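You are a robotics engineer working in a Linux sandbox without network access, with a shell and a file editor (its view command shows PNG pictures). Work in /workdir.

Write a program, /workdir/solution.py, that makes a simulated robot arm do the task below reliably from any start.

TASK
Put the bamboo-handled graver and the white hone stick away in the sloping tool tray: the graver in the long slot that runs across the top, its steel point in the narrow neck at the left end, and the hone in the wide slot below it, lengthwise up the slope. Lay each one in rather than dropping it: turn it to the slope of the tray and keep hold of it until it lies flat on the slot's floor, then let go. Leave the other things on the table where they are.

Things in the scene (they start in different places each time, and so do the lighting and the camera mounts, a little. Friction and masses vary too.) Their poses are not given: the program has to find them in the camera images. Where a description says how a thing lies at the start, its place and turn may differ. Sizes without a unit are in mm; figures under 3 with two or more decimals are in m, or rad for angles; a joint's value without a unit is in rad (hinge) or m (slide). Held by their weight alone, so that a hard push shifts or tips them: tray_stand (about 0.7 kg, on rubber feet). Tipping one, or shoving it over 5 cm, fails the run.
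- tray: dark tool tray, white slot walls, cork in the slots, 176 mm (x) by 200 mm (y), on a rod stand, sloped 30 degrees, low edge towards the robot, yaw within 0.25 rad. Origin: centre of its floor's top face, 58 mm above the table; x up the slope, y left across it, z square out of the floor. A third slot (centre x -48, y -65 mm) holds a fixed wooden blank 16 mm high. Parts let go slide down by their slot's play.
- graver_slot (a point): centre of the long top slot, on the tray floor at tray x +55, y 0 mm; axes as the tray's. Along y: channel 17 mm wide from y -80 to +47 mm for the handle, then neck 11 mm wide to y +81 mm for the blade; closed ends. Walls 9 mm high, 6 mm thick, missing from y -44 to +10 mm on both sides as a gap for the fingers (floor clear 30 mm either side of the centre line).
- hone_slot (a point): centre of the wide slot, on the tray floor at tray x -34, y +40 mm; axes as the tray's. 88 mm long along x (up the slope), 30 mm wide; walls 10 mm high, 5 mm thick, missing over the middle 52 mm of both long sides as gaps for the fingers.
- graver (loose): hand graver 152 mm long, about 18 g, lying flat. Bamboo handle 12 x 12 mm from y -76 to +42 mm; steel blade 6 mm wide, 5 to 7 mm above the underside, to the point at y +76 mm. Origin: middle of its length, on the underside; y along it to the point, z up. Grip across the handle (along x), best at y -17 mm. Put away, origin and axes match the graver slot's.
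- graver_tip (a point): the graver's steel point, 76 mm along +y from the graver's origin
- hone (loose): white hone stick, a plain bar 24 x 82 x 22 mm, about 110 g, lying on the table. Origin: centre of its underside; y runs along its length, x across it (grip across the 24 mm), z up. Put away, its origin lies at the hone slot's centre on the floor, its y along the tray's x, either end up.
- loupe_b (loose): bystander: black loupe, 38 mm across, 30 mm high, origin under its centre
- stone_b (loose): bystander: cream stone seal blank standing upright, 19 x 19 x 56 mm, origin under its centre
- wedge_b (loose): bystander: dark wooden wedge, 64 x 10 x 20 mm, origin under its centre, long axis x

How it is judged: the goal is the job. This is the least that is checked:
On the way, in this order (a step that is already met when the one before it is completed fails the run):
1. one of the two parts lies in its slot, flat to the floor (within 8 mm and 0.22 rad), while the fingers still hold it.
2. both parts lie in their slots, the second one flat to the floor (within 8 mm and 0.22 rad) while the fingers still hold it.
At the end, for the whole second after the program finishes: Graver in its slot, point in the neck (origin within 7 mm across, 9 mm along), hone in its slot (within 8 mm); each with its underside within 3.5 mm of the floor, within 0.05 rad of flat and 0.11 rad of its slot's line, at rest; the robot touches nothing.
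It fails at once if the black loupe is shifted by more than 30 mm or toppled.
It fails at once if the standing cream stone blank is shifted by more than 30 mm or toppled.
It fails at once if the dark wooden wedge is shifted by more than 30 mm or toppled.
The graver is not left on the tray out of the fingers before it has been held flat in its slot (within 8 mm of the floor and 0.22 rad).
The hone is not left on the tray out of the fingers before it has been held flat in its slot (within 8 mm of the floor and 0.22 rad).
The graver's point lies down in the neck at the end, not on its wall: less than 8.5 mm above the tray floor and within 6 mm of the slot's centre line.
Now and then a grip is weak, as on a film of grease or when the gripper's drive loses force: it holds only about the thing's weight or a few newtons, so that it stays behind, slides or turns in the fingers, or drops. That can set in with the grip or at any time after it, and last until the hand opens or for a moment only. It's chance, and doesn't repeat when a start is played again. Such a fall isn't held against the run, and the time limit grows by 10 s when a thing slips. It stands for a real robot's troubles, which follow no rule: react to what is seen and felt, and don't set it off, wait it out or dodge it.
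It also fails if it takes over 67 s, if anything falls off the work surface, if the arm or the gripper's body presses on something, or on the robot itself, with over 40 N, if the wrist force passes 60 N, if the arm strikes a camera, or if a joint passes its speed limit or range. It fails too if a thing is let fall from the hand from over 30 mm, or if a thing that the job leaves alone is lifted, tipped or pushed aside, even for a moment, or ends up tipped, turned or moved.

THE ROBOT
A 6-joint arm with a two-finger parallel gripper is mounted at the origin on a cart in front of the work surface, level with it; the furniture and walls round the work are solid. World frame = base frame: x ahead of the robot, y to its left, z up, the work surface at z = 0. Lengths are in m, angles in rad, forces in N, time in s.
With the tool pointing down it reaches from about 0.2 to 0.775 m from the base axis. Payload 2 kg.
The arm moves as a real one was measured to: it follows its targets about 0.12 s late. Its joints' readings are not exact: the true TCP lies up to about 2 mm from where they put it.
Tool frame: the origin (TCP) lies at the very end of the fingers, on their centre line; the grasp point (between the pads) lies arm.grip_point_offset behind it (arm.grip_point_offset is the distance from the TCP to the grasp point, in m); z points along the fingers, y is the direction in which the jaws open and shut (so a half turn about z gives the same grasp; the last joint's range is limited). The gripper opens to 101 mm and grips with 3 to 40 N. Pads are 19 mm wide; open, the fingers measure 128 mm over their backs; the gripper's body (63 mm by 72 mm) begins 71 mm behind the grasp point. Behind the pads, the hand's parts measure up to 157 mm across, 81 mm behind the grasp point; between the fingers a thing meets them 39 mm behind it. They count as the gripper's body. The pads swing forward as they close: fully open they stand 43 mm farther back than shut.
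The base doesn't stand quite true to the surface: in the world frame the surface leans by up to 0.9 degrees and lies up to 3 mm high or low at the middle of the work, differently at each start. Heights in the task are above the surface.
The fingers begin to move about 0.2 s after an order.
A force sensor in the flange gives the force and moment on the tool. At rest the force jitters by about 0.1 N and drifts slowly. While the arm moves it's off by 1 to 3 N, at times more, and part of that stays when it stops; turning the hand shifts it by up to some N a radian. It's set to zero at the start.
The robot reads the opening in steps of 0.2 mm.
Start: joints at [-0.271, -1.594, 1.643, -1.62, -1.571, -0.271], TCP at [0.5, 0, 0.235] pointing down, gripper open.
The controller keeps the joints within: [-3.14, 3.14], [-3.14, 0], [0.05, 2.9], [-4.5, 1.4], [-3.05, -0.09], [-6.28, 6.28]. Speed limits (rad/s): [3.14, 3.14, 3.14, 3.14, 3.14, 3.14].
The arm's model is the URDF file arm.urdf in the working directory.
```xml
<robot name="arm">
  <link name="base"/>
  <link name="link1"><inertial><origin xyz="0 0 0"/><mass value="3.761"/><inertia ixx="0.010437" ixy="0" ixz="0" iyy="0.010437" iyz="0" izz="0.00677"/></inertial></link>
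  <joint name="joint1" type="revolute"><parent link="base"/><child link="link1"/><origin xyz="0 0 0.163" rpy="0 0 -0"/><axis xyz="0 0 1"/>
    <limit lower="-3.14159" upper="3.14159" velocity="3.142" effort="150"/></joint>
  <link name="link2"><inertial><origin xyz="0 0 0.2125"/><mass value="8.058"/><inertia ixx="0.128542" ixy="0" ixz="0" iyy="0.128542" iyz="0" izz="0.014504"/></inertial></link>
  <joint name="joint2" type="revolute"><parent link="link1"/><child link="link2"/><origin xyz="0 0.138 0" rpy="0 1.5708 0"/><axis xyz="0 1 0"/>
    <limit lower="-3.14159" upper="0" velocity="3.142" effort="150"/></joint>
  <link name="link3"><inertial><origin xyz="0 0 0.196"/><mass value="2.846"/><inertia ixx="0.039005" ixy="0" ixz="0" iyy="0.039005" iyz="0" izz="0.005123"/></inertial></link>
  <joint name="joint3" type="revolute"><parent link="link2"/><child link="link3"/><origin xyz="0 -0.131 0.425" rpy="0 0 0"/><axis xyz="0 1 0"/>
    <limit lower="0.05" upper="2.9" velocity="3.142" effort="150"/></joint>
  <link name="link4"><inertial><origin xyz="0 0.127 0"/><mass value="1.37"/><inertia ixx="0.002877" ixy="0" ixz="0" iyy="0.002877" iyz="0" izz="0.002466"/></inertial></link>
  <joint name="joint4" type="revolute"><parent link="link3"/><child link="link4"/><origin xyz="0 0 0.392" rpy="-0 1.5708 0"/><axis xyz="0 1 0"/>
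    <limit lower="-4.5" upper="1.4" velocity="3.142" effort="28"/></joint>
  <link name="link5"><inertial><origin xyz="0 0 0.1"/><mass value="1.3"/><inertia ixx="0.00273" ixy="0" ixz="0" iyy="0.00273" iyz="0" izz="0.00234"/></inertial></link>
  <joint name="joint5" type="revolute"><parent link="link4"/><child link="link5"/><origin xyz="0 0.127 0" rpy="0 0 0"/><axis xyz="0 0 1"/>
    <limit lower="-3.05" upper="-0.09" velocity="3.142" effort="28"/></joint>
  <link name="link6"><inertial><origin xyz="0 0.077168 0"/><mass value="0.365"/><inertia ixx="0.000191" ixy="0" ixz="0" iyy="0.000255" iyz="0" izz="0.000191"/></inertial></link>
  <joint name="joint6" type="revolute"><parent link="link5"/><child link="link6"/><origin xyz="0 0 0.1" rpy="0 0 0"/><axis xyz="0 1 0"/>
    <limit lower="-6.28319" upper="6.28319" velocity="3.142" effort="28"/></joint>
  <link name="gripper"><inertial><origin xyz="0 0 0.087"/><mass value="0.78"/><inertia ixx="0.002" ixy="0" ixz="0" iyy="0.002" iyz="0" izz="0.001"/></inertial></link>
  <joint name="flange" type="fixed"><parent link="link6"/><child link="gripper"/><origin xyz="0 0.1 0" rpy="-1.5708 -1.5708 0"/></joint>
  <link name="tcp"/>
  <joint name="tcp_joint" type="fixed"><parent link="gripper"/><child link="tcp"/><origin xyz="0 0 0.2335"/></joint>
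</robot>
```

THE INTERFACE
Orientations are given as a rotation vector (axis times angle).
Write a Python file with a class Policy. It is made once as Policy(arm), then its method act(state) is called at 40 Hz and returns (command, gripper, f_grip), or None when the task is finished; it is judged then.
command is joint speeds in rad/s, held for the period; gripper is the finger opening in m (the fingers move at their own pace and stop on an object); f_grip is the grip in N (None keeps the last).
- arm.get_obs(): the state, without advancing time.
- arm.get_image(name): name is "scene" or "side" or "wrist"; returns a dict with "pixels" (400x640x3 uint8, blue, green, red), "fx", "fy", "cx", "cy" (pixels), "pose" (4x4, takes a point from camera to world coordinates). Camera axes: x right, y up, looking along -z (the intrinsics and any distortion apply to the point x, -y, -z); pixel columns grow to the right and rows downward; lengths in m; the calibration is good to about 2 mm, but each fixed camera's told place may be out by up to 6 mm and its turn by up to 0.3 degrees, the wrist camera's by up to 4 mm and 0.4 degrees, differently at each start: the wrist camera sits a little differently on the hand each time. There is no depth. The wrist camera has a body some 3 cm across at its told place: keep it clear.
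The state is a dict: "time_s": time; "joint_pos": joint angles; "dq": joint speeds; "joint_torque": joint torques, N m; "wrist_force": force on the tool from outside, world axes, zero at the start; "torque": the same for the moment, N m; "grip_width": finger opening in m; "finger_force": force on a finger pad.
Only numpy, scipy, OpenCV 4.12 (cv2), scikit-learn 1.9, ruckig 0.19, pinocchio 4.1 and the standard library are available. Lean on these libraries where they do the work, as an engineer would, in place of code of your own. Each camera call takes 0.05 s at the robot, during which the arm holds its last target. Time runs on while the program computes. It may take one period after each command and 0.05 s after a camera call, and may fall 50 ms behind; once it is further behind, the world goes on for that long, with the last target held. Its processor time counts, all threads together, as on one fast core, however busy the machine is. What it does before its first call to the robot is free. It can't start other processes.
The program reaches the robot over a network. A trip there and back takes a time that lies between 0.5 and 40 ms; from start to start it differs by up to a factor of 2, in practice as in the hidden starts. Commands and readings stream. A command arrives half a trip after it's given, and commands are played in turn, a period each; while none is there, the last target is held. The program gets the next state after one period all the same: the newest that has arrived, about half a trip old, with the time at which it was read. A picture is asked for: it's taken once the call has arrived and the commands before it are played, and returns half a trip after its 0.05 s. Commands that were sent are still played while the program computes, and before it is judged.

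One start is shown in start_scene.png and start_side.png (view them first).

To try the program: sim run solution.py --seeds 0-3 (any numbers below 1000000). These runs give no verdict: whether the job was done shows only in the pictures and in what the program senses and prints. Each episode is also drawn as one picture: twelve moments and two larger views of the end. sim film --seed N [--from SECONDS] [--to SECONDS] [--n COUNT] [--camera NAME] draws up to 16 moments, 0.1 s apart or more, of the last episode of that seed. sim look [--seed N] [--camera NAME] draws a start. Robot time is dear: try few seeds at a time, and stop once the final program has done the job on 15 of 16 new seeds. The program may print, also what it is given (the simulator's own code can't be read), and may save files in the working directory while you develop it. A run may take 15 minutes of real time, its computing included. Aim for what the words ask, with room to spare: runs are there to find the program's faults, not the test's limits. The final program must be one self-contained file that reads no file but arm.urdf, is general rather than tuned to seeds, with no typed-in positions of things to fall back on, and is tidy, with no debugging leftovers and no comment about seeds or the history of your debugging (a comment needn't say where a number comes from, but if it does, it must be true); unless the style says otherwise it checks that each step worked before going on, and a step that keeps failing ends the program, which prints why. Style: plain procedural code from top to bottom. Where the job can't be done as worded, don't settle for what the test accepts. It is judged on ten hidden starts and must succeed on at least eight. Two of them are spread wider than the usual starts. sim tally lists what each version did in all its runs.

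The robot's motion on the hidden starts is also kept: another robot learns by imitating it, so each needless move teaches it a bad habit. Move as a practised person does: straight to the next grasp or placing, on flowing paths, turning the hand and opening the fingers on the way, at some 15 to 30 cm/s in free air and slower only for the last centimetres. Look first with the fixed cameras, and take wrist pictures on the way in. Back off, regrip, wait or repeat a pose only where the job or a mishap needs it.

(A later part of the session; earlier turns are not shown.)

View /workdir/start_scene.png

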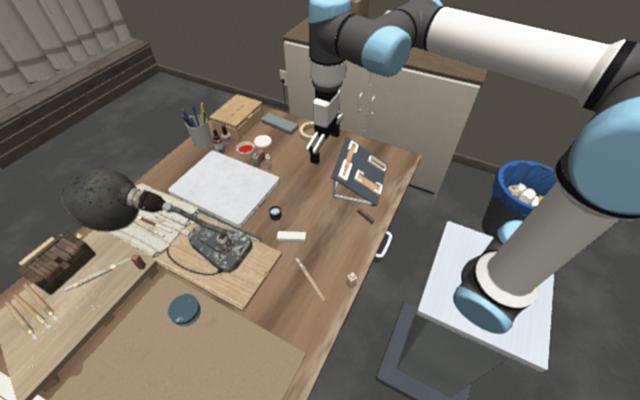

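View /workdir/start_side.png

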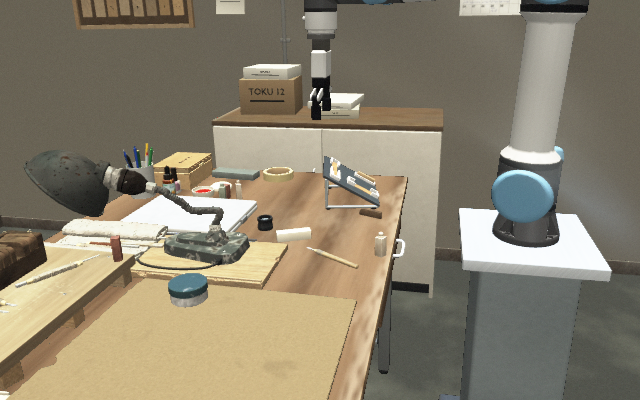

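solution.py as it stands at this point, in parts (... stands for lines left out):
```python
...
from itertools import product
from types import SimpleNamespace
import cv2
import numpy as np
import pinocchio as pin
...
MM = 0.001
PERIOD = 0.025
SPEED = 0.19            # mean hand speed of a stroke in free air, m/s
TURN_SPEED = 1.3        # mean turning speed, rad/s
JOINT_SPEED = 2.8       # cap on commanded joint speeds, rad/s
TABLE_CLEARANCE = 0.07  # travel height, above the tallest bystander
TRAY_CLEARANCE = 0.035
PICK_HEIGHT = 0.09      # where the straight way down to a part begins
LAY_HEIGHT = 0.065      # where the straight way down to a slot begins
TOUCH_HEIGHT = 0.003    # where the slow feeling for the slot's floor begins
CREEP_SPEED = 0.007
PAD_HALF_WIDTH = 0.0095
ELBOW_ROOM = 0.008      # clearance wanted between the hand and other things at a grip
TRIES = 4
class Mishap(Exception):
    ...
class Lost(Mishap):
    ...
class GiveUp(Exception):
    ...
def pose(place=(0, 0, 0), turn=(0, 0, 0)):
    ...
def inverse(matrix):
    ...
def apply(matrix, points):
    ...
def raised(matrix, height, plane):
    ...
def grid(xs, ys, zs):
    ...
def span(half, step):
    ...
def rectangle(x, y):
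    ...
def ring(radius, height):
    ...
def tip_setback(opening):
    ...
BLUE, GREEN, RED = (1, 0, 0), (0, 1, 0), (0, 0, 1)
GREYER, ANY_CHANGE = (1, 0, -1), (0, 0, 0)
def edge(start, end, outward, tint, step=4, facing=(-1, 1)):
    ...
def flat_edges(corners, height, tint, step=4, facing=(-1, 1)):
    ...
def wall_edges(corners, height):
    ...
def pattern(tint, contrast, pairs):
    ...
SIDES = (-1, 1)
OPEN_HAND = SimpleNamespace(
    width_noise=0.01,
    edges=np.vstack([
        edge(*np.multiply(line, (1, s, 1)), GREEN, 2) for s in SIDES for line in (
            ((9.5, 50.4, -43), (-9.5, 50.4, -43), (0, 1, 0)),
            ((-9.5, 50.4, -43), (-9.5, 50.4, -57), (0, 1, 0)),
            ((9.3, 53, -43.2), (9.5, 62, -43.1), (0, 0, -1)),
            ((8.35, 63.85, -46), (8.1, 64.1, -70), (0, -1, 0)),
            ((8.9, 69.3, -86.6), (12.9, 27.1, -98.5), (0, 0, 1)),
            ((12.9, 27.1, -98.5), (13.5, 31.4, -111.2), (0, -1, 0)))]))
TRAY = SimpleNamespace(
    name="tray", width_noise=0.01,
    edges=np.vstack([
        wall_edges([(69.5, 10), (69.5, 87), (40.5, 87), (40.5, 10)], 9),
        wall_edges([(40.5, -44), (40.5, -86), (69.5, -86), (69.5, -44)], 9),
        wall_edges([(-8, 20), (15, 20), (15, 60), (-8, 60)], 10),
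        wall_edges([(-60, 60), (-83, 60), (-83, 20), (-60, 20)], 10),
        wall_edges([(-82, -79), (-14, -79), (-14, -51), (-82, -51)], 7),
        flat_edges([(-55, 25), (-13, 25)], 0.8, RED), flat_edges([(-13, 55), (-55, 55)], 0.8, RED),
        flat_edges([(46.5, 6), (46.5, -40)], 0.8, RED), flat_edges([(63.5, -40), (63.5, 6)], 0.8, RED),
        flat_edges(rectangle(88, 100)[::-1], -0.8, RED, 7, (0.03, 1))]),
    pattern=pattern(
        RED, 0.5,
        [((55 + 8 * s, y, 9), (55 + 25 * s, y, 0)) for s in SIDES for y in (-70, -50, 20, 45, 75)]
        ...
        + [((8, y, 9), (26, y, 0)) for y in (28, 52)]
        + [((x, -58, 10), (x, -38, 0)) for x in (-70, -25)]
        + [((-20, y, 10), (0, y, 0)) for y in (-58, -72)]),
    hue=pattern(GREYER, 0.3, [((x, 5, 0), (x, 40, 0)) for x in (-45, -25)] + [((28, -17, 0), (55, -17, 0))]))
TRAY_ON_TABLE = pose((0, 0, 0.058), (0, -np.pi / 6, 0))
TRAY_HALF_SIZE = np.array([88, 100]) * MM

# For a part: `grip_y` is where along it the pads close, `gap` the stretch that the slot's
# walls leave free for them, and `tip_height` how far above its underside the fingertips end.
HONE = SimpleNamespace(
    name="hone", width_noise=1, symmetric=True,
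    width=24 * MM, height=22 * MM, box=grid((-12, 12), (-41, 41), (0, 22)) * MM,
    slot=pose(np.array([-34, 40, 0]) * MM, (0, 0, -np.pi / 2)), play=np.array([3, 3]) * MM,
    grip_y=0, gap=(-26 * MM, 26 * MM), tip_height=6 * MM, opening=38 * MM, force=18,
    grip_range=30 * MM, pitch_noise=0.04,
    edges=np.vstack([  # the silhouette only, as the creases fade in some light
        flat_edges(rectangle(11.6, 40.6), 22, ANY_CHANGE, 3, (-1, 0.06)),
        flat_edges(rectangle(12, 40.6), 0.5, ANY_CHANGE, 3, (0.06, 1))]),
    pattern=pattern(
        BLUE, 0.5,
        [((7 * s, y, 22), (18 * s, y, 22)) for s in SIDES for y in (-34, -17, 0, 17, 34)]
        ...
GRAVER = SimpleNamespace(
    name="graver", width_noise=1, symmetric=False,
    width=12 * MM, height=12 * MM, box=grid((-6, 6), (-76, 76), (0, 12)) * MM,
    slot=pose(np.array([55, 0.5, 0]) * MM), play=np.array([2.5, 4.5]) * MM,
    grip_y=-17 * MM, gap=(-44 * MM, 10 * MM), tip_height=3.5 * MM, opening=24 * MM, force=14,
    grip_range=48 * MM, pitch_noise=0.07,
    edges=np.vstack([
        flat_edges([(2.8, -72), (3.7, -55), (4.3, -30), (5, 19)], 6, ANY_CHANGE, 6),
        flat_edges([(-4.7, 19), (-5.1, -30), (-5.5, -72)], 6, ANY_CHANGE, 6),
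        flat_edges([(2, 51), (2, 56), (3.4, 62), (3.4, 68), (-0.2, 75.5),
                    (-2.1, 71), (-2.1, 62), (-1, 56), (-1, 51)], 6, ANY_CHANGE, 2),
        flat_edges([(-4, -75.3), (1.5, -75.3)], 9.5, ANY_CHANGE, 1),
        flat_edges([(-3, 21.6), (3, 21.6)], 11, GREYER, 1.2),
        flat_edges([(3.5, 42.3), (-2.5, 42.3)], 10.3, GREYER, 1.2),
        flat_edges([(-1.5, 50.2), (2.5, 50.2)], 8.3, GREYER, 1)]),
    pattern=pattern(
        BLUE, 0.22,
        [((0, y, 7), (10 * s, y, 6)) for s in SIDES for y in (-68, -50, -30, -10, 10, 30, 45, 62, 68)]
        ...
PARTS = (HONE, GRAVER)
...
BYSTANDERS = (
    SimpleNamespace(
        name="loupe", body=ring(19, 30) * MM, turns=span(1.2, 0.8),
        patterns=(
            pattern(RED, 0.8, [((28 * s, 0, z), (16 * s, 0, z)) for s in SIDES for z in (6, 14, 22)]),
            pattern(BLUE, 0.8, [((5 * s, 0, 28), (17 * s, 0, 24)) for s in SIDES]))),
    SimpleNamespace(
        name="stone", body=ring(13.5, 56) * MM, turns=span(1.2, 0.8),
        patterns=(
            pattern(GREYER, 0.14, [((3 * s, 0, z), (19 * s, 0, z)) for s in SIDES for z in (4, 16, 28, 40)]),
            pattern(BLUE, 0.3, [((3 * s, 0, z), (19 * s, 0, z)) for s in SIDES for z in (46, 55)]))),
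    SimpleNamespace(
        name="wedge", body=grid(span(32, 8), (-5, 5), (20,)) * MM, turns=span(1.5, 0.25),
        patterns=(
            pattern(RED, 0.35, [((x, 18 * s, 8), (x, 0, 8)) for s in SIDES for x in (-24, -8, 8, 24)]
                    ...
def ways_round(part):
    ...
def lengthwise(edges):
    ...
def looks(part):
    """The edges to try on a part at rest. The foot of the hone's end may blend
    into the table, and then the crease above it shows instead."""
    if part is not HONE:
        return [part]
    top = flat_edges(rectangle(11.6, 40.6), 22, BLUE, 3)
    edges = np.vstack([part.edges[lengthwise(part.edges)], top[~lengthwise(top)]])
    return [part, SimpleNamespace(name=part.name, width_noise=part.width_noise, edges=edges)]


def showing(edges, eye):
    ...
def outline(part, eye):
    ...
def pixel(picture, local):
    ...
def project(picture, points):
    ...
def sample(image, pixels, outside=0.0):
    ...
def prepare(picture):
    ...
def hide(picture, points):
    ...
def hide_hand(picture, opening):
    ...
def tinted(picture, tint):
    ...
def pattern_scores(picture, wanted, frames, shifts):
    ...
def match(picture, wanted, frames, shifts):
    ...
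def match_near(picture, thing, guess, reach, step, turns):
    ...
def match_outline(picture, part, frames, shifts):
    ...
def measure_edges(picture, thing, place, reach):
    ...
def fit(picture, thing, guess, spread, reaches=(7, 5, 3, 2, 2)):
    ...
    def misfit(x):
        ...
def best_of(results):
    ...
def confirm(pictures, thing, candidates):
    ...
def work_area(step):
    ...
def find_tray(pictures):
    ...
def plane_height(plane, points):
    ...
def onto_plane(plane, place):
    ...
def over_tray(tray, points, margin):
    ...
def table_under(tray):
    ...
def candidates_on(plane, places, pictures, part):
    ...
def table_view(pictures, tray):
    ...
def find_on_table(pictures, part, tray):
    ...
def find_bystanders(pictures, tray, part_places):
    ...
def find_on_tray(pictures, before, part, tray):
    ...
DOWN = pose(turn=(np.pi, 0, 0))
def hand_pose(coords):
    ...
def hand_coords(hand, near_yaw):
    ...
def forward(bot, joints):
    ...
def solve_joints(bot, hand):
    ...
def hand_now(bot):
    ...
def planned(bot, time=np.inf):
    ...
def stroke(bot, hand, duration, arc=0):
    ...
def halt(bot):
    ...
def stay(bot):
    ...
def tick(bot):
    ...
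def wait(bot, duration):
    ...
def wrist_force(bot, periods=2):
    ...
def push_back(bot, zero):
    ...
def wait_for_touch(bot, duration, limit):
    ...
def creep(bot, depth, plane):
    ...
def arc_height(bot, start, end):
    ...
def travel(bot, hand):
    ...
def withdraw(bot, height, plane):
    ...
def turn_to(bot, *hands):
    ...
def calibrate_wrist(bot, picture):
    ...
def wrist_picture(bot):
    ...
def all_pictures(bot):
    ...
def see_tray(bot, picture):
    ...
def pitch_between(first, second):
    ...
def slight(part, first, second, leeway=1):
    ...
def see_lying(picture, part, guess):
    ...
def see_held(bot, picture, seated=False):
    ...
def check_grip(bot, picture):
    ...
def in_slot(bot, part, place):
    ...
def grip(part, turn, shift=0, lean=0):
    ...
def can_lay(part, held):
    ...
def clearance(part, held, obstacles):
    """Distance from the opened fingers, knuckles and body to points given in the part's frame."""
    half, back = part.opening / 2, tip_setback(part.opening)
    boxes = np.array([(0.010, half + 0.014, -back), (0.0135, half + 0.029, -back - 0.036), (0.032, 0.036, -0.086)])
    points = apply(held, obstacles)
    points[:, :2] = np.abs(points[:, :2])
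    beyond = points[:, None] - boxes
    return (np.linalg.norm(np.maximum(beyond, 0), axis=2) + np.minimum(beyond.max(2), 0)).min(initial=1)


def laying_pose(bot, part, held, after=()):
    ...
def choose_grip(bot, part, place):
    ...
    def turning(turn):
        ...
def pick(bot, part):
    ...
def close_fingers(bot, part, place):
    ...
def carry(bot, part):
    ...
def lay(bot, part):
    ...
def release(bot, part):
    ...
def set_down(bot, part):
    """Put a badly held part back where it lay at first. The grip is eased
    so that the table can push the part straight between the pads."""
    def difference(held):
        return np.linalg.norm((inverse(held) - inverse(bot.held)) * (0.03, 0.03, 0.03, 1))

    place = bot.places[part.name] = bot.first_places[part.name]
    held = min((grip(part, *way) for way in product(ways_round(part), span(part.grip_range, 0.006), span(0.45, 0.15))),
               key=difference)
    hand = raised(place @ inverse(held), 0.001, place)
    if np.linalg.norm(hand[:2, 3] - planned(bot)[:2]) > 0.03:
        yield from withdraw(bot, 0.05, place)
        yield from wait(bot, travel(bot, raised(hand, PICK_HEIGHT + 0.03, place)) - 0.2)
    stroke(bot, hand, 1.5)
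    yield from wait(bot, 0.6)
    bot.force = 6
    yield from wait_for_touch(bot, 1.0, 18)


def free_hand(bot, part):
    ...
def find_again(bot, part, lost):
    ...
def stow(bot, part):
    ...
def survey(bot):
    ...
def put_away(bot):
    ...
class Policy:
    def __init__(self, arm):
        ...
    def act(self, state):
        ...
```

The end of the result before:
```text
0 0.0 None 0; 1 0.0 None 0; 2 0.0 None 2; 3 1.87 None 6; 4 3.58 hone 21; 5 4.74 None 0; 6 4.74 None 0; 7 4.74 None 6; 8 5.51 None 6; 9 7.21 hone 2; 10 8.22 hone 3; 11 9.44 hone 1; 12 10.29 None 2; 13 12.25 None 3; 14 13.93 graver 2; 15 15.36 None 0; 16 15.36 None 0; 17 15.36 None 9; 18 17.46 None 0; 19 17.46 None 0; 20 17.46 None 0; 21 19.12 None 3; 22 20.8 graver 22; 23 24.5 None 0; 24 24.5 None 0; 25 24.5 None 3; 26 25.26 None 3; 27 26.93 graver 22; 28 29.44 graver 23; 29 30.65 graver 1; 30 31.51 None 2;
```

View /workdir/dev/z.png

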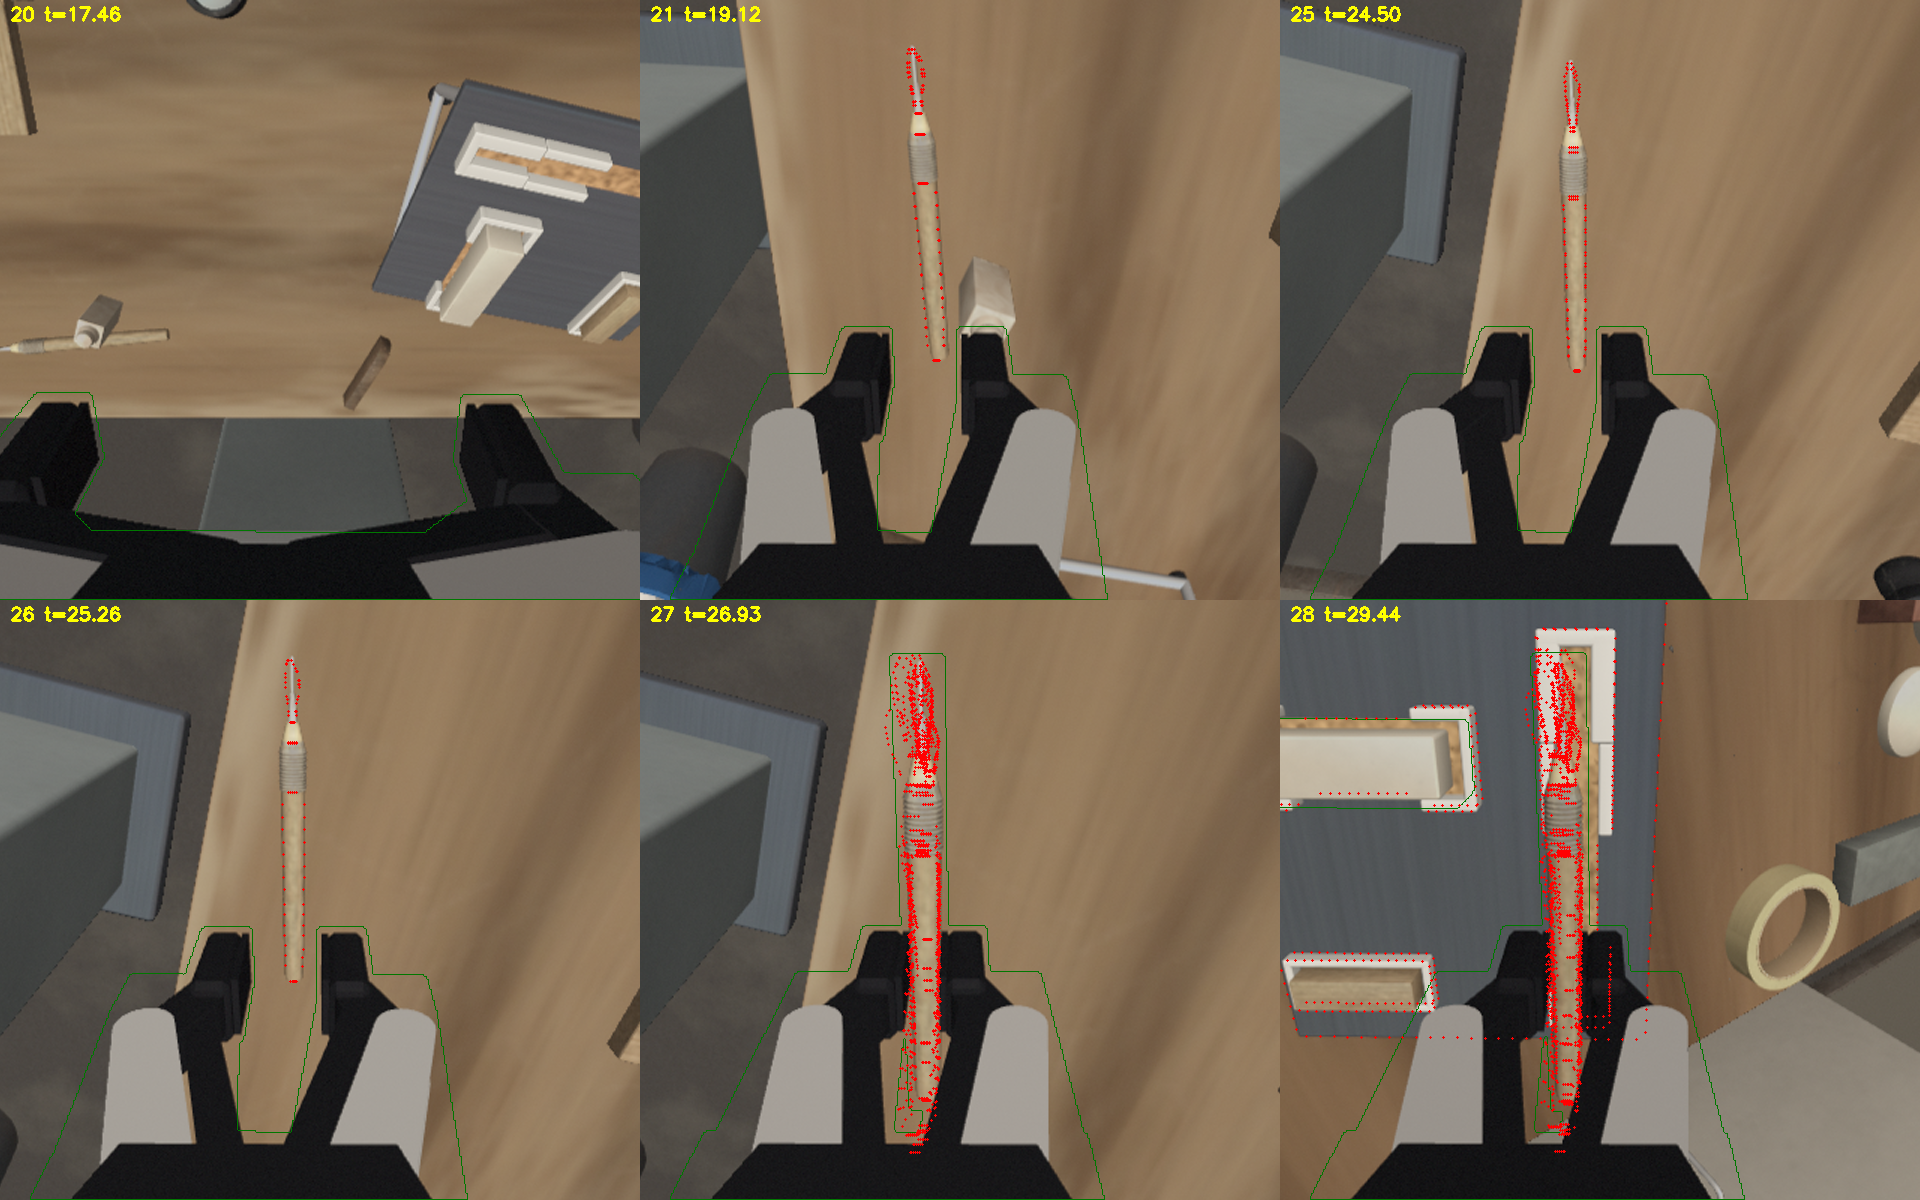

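```bash
cd /workdir && python - <<'X'
s=open('solution.py').read()
s=s.replace("SimpleNamespace(name=part.name, width_noise=part.width_noise, edges=edges)]","SimpleNamespace(**dict(vars(part), edges=edges))]")
old='''    held = min((grip(part, *way) for way in product(ways_round(part), span(part.grip_range, 0.006), span(0.45, 0.15))),
               key=difference)
'''
new='''    ways = product(ways_round(part), span(part.grip_range, 0.006), span(0.45, 0.15))
    held = min((grip(part, *way) for way in ways), key=difference)
'''
assert old in s; s=s.replace(old,new)
old='''    boxes = np.array([(0.010, half + 0.014, -back), (0.0135, half + 0.029, -back - 0.036), (0.032, 0.036, -0.086)])
'''
new='''    boxes = np.array([(0.010, half + 0.014, -back),
                      (0.0135, half + 0.029, -back - 0.036),
                      (0.032, 0.036, -0.086)])
'''
assert old in s; s=s.replace(old,new)
old='''# For a part: `grip_y` is where along it the pads close, `gap` the stretch that the slot's
# walls leave free for them, and `tip_height` how far above its underside the fingertips end.
'''
new='''# For a part: `grip_y` is where along it the pads close, `grip_range` how far from there they may,
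# `gap` the stretch that the slot's walls leave free for them, and `tip_height` how far above its
# underside the fingertips end. `pitch_noise` is the least turn in the fingers that is taken as real.
'''
assert old in s; s=s.replace(old,new)
open('solution.py','w').write(s)
import ast,re,collections
t=ast.parse(s)
names=[n.name for n in t.body if isinstance(n,(ast.FunctionDef,ast.ClassDef))]+[x.id for n in t.body if isinstance(n,ast.Assign) for g in n.targets for x in ast.walk(g) if isinstance(x,ast.Name)]
print('unused',[n for n in names if len(re.findall(r'\b'+n+r'\b',s))<2])
for f in ast.walk(t):
    if isinstance(f,ast.FunctionDef):
        st={x.id for x in ast.walk(f) if isinstance(x,ast.Name) and isinstance(x.ctx,ast.Store)}|{a.arg for a in f.args.args}
        ld={x.id for x in ast.walk(f) if isinstance(x,ast.Name) and isinstance(x.ctx,ast.Load)}
        if st-ld-{'_'}: print(f.name,st-ld)
print(max(map(len,s.splitlines())))
X
grep -n -i -E 'seed|debug|print|open\(' solution.py; sim run solution.py --seeds 100-103
```

```text
unused ['Policy']
110
1031:            print(f"Mishap with the {part.name}: {mishap}.")
1079:            print(f"Giving up: {reason}.")
seed 100: ran (17.44 s, 0.84 s of it while the program computed)
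  peaks (forces smoothed over 0.04 s; joint_speed as a share of its limit): {'wrist_N': 10.71, 'joint_speed': 0.47}
seed 101: ran (17.38 s, 0.72 s of it while the program computed)
  peaks (forces smoothed over 0.04 s; joint_speed as a share of its limit): {'wrist_N': 9.97, 'joint_speed': 0.84}
seed 102: ran (17.54 s, 0.79 s of it while the program computed)
  peaks (forces smoothed over 0.04 s; joint_speed as a share of its limit): {'wrist_N': 9.18, 'joint_speed': 0.25}
seed 103: ran (18.18 s, 0.92 s of it while the program computed)
  peaks (forces smoothed over 0.04 s; joint_speed as a share of its limit): {'wrist_N': 10.68, 'joint_speed': 0.84}
seed 100 drawn, picture: /workdir/pics/film_56_100.png
seed 101 drawn, picture: /workdir/pics/film_56_101.png
seed 102 drawn, picture: /workdir/pics/film_56_102.png
seed 103 drawn, picture: /workdir/pics/film_56_103.png
4 run
```

```bash
cd /workdir && cat > dev/ends.py <<'X'
import sys,glob,os,cv2,numpy as np
R=[]
for s in sys.argv[1:]:
    im=cv2.imread(max(glob.glob(f'pics/film_*_{s}.png'),key=os.path.getmtime))
    w=im[675:1125,0:600].copy();cv2.putText(w,s,(500,430),0,1,(0,255,255),2)
    a=cv2.resize(im[0:225,0:300],(300,225));b=cv2.resize(im[450:675,900:1200],(300,225))
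    R.append(np.hstack([w,np.vstack([a,b])]))
while len(R)%2:R.append(R[0]*0)
cv2.imwrite('dev/z.png',np.vstack([np.hstack(R[k:k+2]) for k in range(0,len(R),2)]))
X
python dev/ends.py 100 101 102 103
```

View /workdir/dev/z.png

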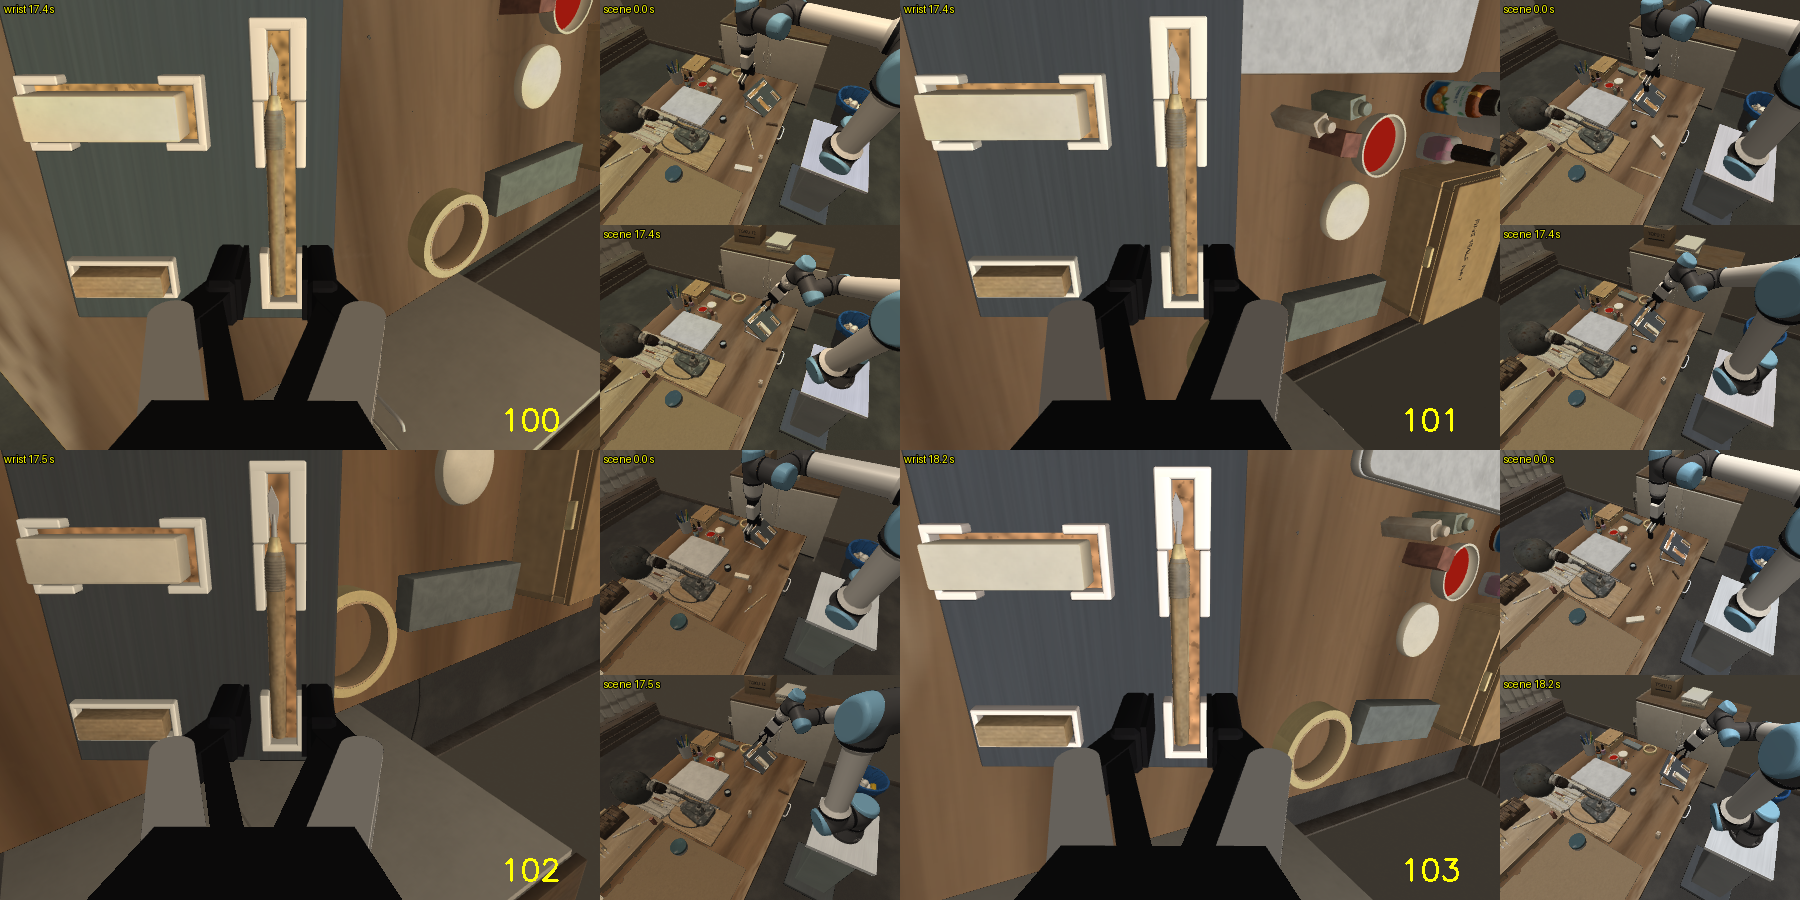

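```bash
cd /workdir && sim run solution.py --seeds 104-109 | grep -v drawn; python dev/ends.py 104 105 106 107 108 109
```

View /workdir/dev/z.png

```text
seed 104: ran (17.56 s, 0.74 s of it while the program computed)
  peaks (forces smoothed over 0.04 s; joint_speed as a share of its limit): {'wrist_N': 6.25, 'joint_speed': 0.45}
seed 105: ran (17.01 s, 0.79 s of it while the program computed)
  peaks (forces smoothed over 0.04 s; joint_speed as a share of its limit): {'wrist_N': 8.64, 'joint_speed': 0.7}
seed 106: ran (22.87 s, 0.96 s of it while the program computed)
  peaks (forces smoothed over 0.04 s; joint_speed as a share of its limit): {'wrist_N': 19.55, 'joint_speed': 0.78}
  printed:
    Mishap with the hone: it has turned in the fingers.
seed 107: ran (18.58 s, 0.83 s of it while the program computed)
  peaks (forces smoothed over 0.04 s; joint_speed as a share of its limit): {'wrist_N': 7.39, 'joint_speed': 0.6}
seed 108: ran (18.31 s, 0.82 s of it while the program computed)
  peaks (forces smoothed over 0.04 s; joint_speed as a share of its limit): {'wrist_N': 9.31, 'joint_speed': 0.71}
seed 109: ran (17.05 s, 0.72 s of it while the program computed)
  peaks (forces smoothed over 0.04 s; joint_speed as a share of its limit): {'wrist_N': 11.15, 'joint_speed': 0.77}
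6 run
```

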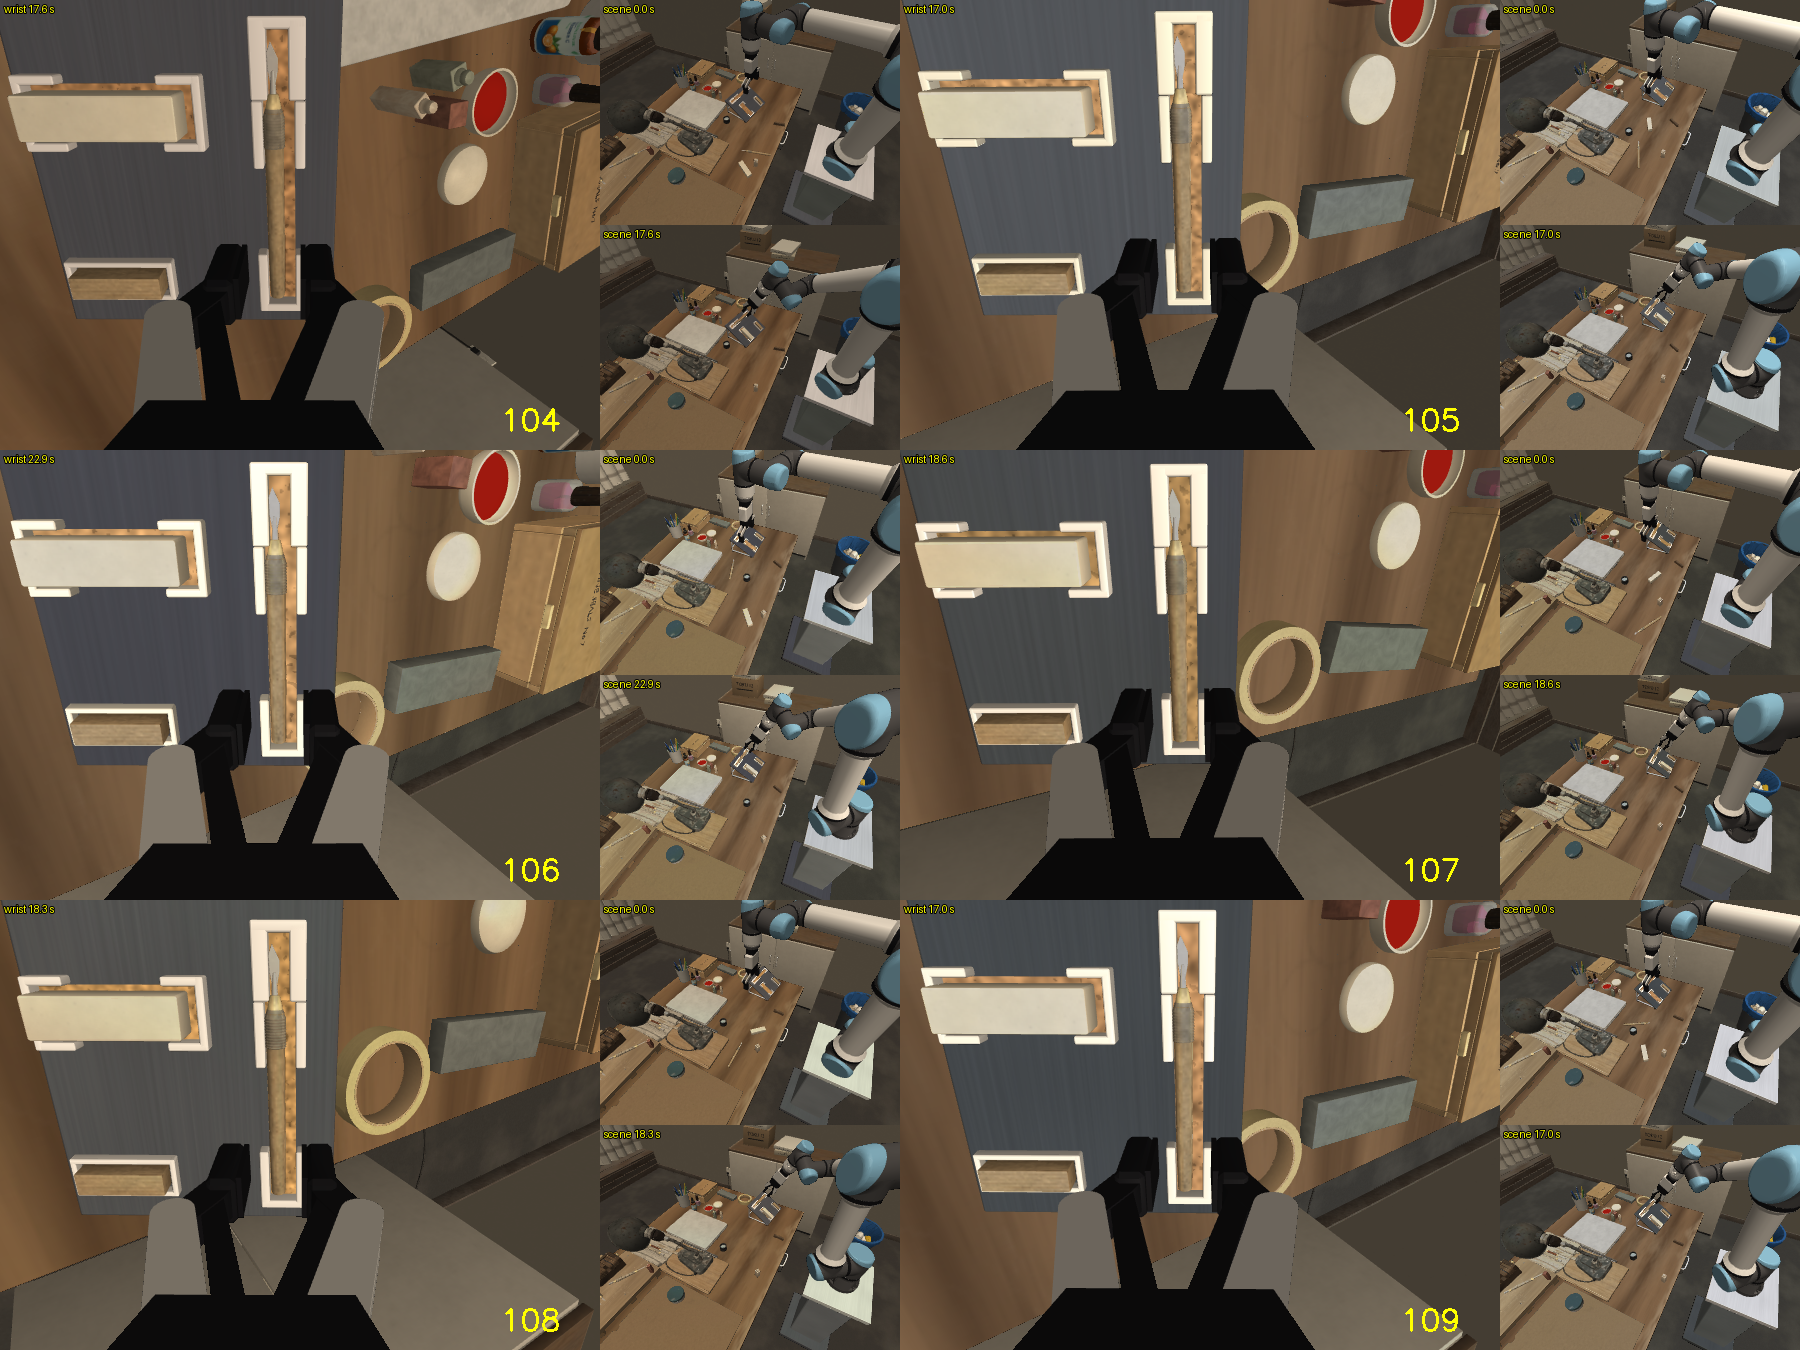

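```bash
cd /workdir && sim film --seed 106 --from 2.8 --to 10.3 --n 16 --camera wrist
```

```text
picture: /workdir/pics/part_1_106.png
```

View /workdir/pics/part_1_106.png

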